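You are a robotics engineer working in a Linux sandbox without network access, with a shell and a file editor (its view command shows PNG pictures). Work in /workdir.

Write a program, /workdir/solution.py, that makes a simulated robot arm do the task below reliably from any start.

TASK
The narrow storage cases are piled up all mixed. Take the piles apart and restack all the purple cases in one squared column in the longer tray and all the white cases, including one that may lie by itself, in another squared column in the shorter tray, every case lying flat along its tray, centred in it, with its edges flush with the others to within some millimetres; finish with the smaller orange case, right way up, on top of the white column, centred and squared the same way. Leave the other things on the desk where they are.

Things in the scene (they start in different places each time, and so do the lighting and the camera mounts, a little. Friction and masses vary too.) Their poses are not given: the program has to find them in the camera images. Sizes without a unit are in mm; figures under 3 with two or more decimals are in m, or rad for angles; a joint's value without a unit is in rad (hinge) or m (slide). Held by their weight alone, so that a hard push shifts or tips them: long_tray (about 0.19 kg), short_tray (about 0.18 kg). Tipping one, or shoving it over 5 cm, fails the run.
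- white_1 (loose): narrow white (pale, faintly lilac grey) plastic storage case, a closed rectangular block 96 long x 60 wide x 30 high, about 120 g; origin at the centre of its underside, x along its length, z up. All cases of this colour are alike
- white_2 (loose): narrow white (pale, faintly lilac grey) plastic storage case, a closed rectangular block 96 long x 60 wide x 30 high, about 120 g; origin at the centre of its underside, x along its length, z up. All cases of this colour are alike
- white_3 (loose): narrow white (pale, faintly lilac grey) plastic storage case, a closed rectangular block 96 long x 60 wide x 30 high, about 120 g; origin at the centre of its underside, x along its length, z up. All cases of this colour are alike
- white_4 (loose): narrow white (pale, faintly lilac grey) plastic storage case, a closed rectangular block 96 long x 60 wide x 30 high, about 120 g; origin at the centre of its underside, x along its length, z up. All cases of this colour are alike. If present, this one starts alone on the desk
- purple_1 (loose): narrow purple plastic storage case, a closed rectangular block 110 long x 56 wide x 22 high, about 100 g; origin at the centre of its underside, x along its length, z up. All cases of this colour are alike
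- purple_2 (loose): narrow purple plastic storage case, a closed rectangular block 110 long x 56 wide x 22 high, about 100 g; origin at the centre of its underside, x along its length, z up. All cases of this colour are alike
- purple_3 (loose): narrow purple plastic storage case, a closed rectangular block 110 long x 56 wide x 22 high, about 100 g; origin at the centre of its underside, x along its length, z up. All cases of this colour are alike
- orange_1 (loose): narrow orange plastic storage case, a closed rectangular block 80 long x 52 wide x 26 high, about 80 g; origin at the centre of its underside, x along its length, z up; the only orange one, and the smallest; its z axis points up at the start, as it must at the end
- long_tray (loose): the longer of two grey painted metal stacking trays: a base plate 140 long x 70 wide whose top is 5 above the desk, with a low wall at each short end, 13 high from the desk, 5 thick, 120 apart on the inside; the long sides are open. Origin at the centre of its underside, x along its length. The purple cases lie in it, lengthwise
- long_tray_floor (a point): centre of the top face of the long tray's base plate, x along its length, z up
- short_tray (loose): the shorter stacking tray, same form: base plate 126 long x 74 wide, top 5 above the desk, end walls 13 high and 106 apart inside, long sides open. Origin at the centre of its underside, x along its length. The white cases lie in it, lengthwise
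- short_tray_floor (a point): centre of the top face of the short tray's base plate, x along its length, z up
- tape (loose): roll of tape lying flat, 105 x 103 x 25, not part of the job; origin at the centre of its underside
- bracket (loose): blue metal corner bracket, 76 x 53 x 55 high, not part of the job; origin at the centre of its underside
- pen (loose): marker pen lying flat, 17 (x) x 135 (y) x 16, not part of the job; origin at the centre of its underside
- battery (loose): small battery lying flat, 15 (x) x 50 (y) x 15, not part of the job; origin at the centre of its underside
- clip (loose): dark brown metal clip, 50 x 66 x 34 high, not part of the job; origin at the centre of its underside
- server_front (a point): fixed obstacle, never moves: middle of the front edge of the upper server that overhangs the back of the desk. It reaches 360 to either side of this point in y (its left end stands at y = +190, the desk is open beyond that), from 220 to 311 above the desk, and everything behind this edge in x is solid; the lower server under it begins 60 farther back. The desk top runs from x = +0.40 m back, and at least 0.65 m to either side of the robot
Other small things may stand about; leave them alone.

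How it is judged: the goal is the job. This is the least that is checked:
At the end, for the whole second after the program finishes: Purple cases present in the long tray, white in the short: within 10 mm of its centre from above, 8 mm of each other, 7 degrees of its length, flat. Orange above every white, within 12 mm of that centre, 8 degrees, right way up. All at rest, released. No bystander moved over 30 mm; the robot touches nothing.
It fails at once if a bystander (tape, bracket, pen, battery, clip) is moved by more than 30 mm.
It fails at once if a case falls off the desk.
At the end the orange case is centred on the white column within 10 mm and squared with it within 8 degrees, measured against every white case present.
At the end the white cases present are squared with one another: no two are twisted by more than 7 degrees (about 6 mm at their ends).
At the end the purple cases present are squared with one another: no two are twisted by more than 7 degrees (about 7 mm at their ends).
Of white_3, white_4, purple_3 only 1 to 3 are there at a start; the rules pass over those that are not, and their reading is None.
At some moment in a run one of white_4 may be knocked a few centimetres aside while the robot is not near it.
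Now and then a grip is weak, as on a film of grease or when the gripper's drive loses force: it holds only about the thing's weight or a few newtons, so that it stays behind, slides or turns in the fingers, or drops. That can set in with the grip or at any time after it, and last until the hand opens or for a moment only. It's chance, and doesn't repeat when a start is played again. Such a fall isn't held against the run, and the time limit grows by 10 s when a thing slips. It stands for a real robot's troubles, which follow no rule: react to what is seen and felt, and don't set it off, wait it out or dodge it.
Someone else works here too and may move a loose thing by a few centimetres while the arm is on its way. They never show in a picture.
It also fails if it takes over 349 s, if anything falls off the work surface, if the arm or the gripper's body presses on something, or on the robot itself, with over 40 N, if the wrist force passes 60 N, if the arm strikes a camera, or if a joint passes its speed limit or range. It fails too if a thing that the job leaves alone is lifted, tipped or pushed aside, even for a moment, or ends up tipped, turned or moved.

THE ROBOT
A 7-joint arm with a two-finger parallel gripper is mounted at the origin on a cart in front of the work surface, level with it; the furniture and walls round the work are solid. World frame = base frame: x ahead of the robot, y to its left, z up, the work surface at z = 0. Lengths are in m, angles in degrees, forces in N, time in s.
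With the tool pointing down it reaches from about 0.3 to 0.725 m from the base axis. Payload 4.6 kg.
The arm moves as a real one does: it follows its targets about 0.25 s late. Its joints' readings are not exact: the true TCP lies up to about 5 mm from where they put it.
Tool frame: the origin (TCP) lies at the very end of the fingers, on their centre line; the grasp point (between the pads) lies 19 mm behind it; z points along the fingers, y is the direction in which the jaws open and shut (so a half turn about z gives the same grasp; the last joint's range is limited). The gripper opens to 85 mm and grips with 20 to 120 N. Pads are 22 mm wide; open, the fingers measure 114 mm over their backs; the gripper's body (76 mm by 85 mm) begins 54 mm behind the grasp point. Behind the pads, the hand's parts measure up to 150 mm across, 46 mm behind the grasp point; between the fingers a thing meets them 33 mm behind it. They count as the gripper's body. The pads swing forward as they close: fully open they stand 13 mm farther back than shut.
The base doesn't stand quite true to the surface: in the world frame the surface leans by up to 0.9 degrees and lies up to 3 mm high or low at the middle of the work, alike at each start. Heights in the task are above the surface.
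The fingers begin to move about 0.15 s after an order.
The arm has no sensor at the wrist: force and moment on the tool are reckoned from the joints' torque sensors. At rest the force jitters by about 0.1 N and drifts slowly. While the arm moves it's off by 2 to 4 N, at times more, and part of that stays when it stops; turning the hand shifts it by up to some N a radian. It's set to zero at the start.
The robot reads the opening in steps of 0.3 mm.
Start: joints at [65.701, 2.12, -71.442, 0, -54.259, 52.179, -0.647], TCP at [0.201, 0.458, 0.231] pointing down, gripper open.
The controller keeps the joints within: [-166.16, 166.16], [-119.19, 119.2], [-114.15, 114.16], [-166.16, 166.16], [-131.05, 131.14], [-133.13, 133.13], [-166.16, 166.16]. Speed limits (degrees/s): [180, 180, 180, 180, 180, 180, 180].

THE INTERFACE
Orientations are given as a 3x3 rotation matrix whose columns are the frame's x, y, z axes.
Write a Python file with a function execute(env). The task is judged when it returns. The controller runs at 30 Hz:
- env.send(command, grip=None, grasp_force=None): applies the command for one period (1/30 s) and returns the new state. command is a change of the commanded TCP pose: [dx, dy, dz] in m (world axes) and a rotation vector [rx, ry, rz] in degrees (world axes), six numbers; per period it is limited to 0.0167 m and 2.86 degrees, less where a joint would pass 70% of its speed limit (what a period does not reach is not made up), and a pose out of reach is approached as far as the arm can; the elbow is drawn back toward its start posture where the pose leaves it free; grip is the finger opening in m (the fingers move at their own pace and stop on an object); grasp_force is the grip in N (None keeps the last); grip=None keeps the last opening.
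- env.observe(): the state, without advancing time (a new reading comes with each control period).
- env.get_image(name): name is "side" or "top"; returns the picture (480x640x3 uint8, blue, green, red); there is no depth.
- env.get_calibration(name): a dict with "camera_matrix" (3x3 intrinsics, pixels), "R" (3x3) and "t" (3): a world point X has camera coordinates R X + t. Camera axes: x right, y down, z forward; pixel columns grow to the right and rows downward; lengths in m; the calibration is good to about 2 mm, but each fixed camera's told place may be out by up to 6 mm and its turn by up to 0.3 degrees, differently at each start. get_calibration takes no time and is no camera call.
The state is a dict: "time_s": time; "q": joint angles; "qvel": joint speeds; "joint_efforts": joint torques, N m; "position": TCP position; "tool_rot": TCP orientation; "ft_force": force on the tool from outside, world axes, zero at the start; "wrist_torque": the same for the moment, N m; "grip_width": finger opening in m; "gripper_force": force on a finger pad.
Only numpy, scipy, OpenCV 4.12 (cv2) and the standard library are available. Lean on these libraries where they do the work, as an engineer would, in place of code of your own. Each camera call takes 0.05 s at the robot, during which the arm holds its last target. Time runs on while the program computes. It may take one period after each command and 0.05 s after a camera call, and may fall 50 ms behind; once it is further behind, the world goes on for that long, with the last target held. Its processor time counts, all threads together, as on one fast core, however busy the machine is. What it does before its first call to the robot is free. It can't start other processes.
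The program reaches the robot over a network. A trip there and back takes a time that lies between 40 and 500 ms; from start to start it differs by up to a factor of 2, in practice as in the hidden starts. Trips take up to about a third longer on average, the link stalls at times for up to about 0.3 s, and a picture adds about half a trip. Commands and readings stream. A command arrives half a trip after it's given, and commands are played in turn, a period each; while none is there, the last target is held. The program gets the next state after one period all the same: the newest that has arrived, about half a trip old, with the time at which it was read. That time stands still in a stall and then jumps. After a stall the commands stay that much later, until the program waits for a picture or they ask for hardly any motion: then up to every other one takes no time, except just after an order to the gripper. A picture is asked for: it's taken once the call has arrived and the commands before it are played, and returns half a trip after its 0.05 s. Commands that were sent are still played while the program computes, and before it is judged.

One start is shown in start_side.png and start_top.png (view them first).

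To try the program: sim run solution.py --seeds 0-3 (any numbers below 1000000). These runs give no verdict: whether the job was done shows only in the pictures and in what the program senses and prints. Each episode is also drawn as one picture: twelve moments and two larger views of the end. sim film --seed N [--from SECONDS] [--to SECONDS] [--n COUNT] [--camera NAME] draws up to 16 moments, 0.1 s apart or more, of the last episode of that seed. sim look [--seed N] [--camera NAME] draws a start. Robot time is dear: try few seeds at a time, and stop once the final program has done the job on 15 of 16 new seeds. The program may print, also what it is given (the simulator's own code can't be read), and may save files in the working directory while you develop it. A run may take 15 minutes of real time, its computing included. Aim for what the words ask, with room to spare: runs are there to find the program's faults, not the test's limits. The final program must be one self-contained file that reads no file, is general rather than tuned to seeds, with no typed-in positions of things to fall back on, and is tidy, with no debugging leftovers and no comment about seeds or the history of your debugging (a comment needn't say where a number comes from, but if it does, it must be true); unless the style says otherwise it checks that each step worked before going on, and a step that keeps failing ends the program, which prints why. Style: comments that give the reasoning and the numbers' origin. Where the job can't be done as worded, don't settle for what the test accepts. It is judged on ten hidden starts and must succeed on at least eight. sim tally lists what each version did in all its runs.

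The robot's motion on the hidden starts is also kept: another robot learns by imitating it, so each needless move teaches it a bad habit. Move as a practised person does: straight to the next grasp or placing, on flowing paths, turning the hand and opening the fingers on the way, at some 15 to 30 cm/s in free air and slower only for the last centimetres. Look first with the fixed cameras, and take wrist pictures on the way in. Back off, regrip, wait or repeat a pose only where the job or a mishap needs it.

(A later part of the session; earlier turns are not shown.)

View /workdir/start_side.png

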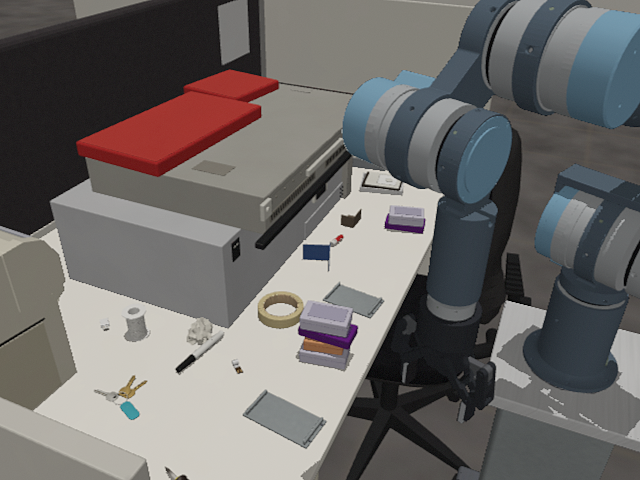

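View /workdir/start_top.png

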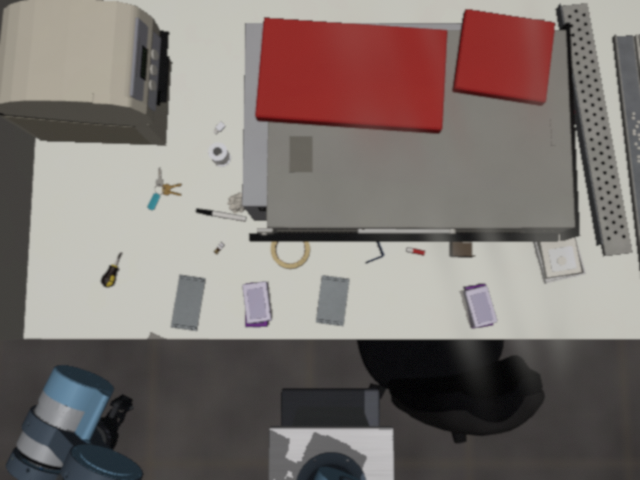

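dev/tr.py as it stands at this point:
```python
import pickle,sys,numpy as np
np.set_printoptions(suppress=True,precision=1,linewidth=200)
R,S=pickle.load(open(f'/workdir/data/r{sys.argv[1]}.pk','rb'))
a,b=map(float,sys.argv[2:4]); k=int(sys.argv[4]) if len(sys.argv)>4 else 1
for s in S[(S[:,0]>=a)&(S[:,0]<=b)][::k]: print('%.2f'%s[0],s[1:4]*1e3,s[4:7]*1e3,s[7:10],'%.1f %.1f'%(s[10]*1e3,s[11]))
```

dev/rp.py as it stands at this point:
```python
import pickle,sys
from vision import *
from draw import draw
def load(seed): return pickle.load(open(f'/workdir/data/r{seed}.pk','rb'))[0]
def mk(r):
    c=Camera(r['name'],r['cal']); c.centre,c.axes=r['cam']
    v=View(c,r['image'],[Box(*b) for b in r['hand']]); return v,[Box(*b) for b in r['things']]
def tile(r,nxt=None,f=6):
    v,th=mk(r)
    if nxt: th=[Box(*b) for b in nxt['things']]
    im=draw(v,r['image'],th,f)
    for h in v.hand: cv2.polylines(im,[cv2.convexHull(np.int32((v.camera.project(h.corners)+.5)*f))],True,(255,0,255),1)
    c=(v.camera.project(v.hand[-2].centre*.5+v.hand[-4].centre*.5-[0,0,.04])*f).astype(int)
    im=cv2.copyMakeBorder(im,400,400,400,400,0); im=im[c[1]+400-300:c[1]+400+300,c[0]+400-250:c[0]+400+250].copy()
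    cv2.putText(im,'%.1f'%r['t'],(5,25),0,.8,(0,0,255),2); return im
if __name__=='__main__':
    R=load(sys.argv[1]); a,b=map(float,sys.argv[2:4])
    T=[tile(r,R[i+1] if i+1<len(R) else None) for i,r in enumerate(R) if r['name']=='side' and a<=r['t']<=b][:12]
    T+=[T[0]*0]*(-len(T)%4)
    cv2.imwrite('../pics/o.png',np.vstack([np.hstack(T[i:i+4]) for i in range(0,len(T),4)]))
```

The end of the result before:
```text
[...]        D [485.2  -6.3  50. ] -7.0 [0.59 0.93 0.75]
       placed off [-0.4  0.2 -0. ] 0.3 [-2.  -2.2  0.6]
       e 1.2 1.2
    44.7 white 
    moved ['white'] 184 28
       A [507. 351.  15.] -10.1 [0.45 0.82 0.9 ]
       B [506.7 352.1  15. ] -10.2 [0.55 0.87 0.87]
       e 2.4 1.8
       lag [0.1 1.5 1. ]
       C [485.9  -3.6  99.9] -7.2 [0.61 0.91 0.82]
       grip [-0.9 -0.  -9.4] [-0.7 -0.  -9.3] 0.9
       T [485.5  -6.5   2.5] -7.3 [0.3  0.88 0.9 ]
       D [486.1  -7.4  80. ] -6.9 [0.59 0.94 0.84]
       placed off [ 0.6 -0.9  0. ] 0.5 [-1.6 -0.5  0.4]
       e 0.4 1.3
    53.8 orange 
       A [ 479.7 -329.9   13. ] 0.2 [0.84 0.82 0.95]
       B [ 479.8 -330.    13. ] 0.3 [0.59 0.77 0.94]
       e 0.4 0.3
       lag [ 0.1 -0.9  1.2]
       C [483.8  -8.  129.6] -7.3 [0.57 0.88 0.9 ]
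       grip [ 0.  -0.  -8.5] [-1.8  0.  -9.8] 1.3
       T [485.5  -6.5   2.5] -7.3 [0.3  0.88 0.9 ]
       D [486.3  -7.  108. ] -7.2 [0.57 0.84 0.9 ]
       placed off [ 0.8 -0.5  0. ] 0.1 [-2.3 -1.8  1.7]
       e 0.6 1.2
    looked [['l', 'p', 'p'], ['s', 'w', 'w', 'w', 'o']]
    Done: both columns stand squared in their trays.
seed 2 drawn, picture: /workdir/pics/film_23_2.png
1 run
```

```bash
cd /workdir/dev; python3 tr.py 1 5.3 6.4 2; echo; python3 tr.py 1 53.8 55 2; python3 rp.py 1 36 55; cat > full.py <<'E'
from rp import *
R=load(sys.argv[1]); t=float(sys.argv[2]); i=min((k for k in range(len(R)) if R[k]['name']=='top'),key=lambda k:abs(R[k]['t']-t))
th=[Box(*b) for b in R[min(i+2,len(R)-1)]['things']]
a,b=[draw(mk(r)[0],r['image'],th,3) for r in R[i:i+2]]
w=max(a.shape[1],b.shape[1]); cv2.imwrite('../pics/f.png',np.vstack([cv2.copyMakeBorder(x,0,0,0,w-x.shape[1],0) for x in (a,b)]))
for x in th: print(x.kind,(x.centre*1e3).round(),round(np.degrees(x.yaw)),round(np.degrees(x.tilt)))
E
python3 full.py 1 56
```

View /workdir/pics/o.png

View /workdir/pics/f.png

```text
5.56 [469.  377.2  83.1] [469.4 377.5  83.4] [-3.5  0.1  2.1] 60.0 6.2
5.62 [469.  377.2  84.1] [469.4 377.5  83.4] [-3.6  0.1  2.6] 60.0 4.9
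5.69 [469.  377.2  88. ] [469.4 377.5  83.3] [-3.7  0.   2.6] 60.0 4.7
5.76 [469.  376.3  95.5] [469.4 377.5  83.3] [-3.7  0.   2.6] 60.0 4.7
5.81 [469.  372.3 103.9] [469.4 377.6  83.3] [-3.7 -0.   2.6] 60.0 4.7
5.88 [469.1 362.1 109.3] [469.4 377.5  83.3] [-3.5  0.2  2.5] 60.0 4.7
5.97 [469.1 346.4 111.2] [469.1 377.3  83.6] [-3.7  0.5  0.9] 60.0 4.6
6.03 [469.1 328.2 111.5] [468.6 376.9  86.1] [-3.7  0.3 -0.4] 60.0 4.2
6.10 [469.2 309.5 111.5] [468.7 375.8  91.2] [-3.5  1.4 -1.6] 60.0 3.5
6.17 [469.2 290.9 111.5] [469.1 372.7  97.3] [-4.5  1.7 -1.3] 60.0 2.6
6.22 [469.2 272.2 111.4] [469.6 367.  102.6] [-4.4  3.1 -0.8] 59.4 4.0
6.28 [469.3 253.5 111.3] [469.6 357.8 106.2] [-5.3  2.8 -0.9] 51.4 0.0
6.37 [469.2 253.6 111.4] [470.  340.9 109.4] [-4.4  1.8 -0.8] 38.6 0.0

54.12 [473.2   1.8  52.1] [473.5   2.   52.5] [-5.7  0.2  2.5] 55.7 9.4
54.19 [473.2   1.8  53.1] [473.4   2.   52.3] [-5.7  0.5  2.3] 56.0 6.1
54.23 [473.2   1.8  57. ] [473.4   2.   52.3] [-5.8  0.6  2.4] 56.0 6.0
54.32 [473.2   2.6  64.5] [473.4   2.   52.3] [-5.7  0.6  2.4] 56.0 5.9
54.38 [473.2   6.7  72.9] [473.4   2.   52.3] [-5.8  0.7  2.3] 56.0 5.9
54.43 [473.2  16.8  78.3] [473.4   2.   52.3] [-5.8  0.6  2.3] 56.0 5.9
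54.52 [473.1  32.5  80.2] [473.3   2.   53.1] [-6.1  0.4 -0. ] 56.0 5.6
54.58 [473.1  50.7  80.5] [473.1   2.2  55.9] [-5.8 -0.5 -1.4] 56.0 5.1
54.65 [473.1  69.3  80.5] [473.1   3.3  60.8] [-4.2 -1.1 -2.2] 56.0 4.0
54.73 [473.   87.7  80.1] [473.4   7.5  67.3] [-3.7 -1.6 -1.4] 55.4 3.7
54.78 [473.  104.8  77.2] [473.7  13.9  71.6] [-3.9 -2.  -1.1] 46.8 0.0
54.86 [472.9 104.7  77.3] [474.   26.2  75.6] [-4.4 -1.3  0. ] 35.2 0.0
54.92 [472.  103.6  78. ] [474.3  39.7  78. ] [-4.8 -0.1 -0.6] 24.5 0.0
54.99 [468.5  99.5  80.7] [474.   54.8  79.3] [-3.7 -0.2 -0.2] 13.8 0.0
long tray [472.  -1.   3.] -4 0
short tray [ 469. -381.    2.] -11 0
orange [464. 377.  43.] 18 0
white [468. 377.  15.] 12 0
white [ 446. -227.   15.] -11 0
white [ 469. -381.   20.] -11 0
purple [472.  -1.  16.] -4 0
white [ 469. -381.   50.] -11 0
purple [472.  12.  60.] -3 0
purple [471.   1.  38.] -4 0
white [ 445. -214.  105.] -12 0
white [ 446. -217.   75.] -14 0
white [ 446. -225.   45.] -13 0
```

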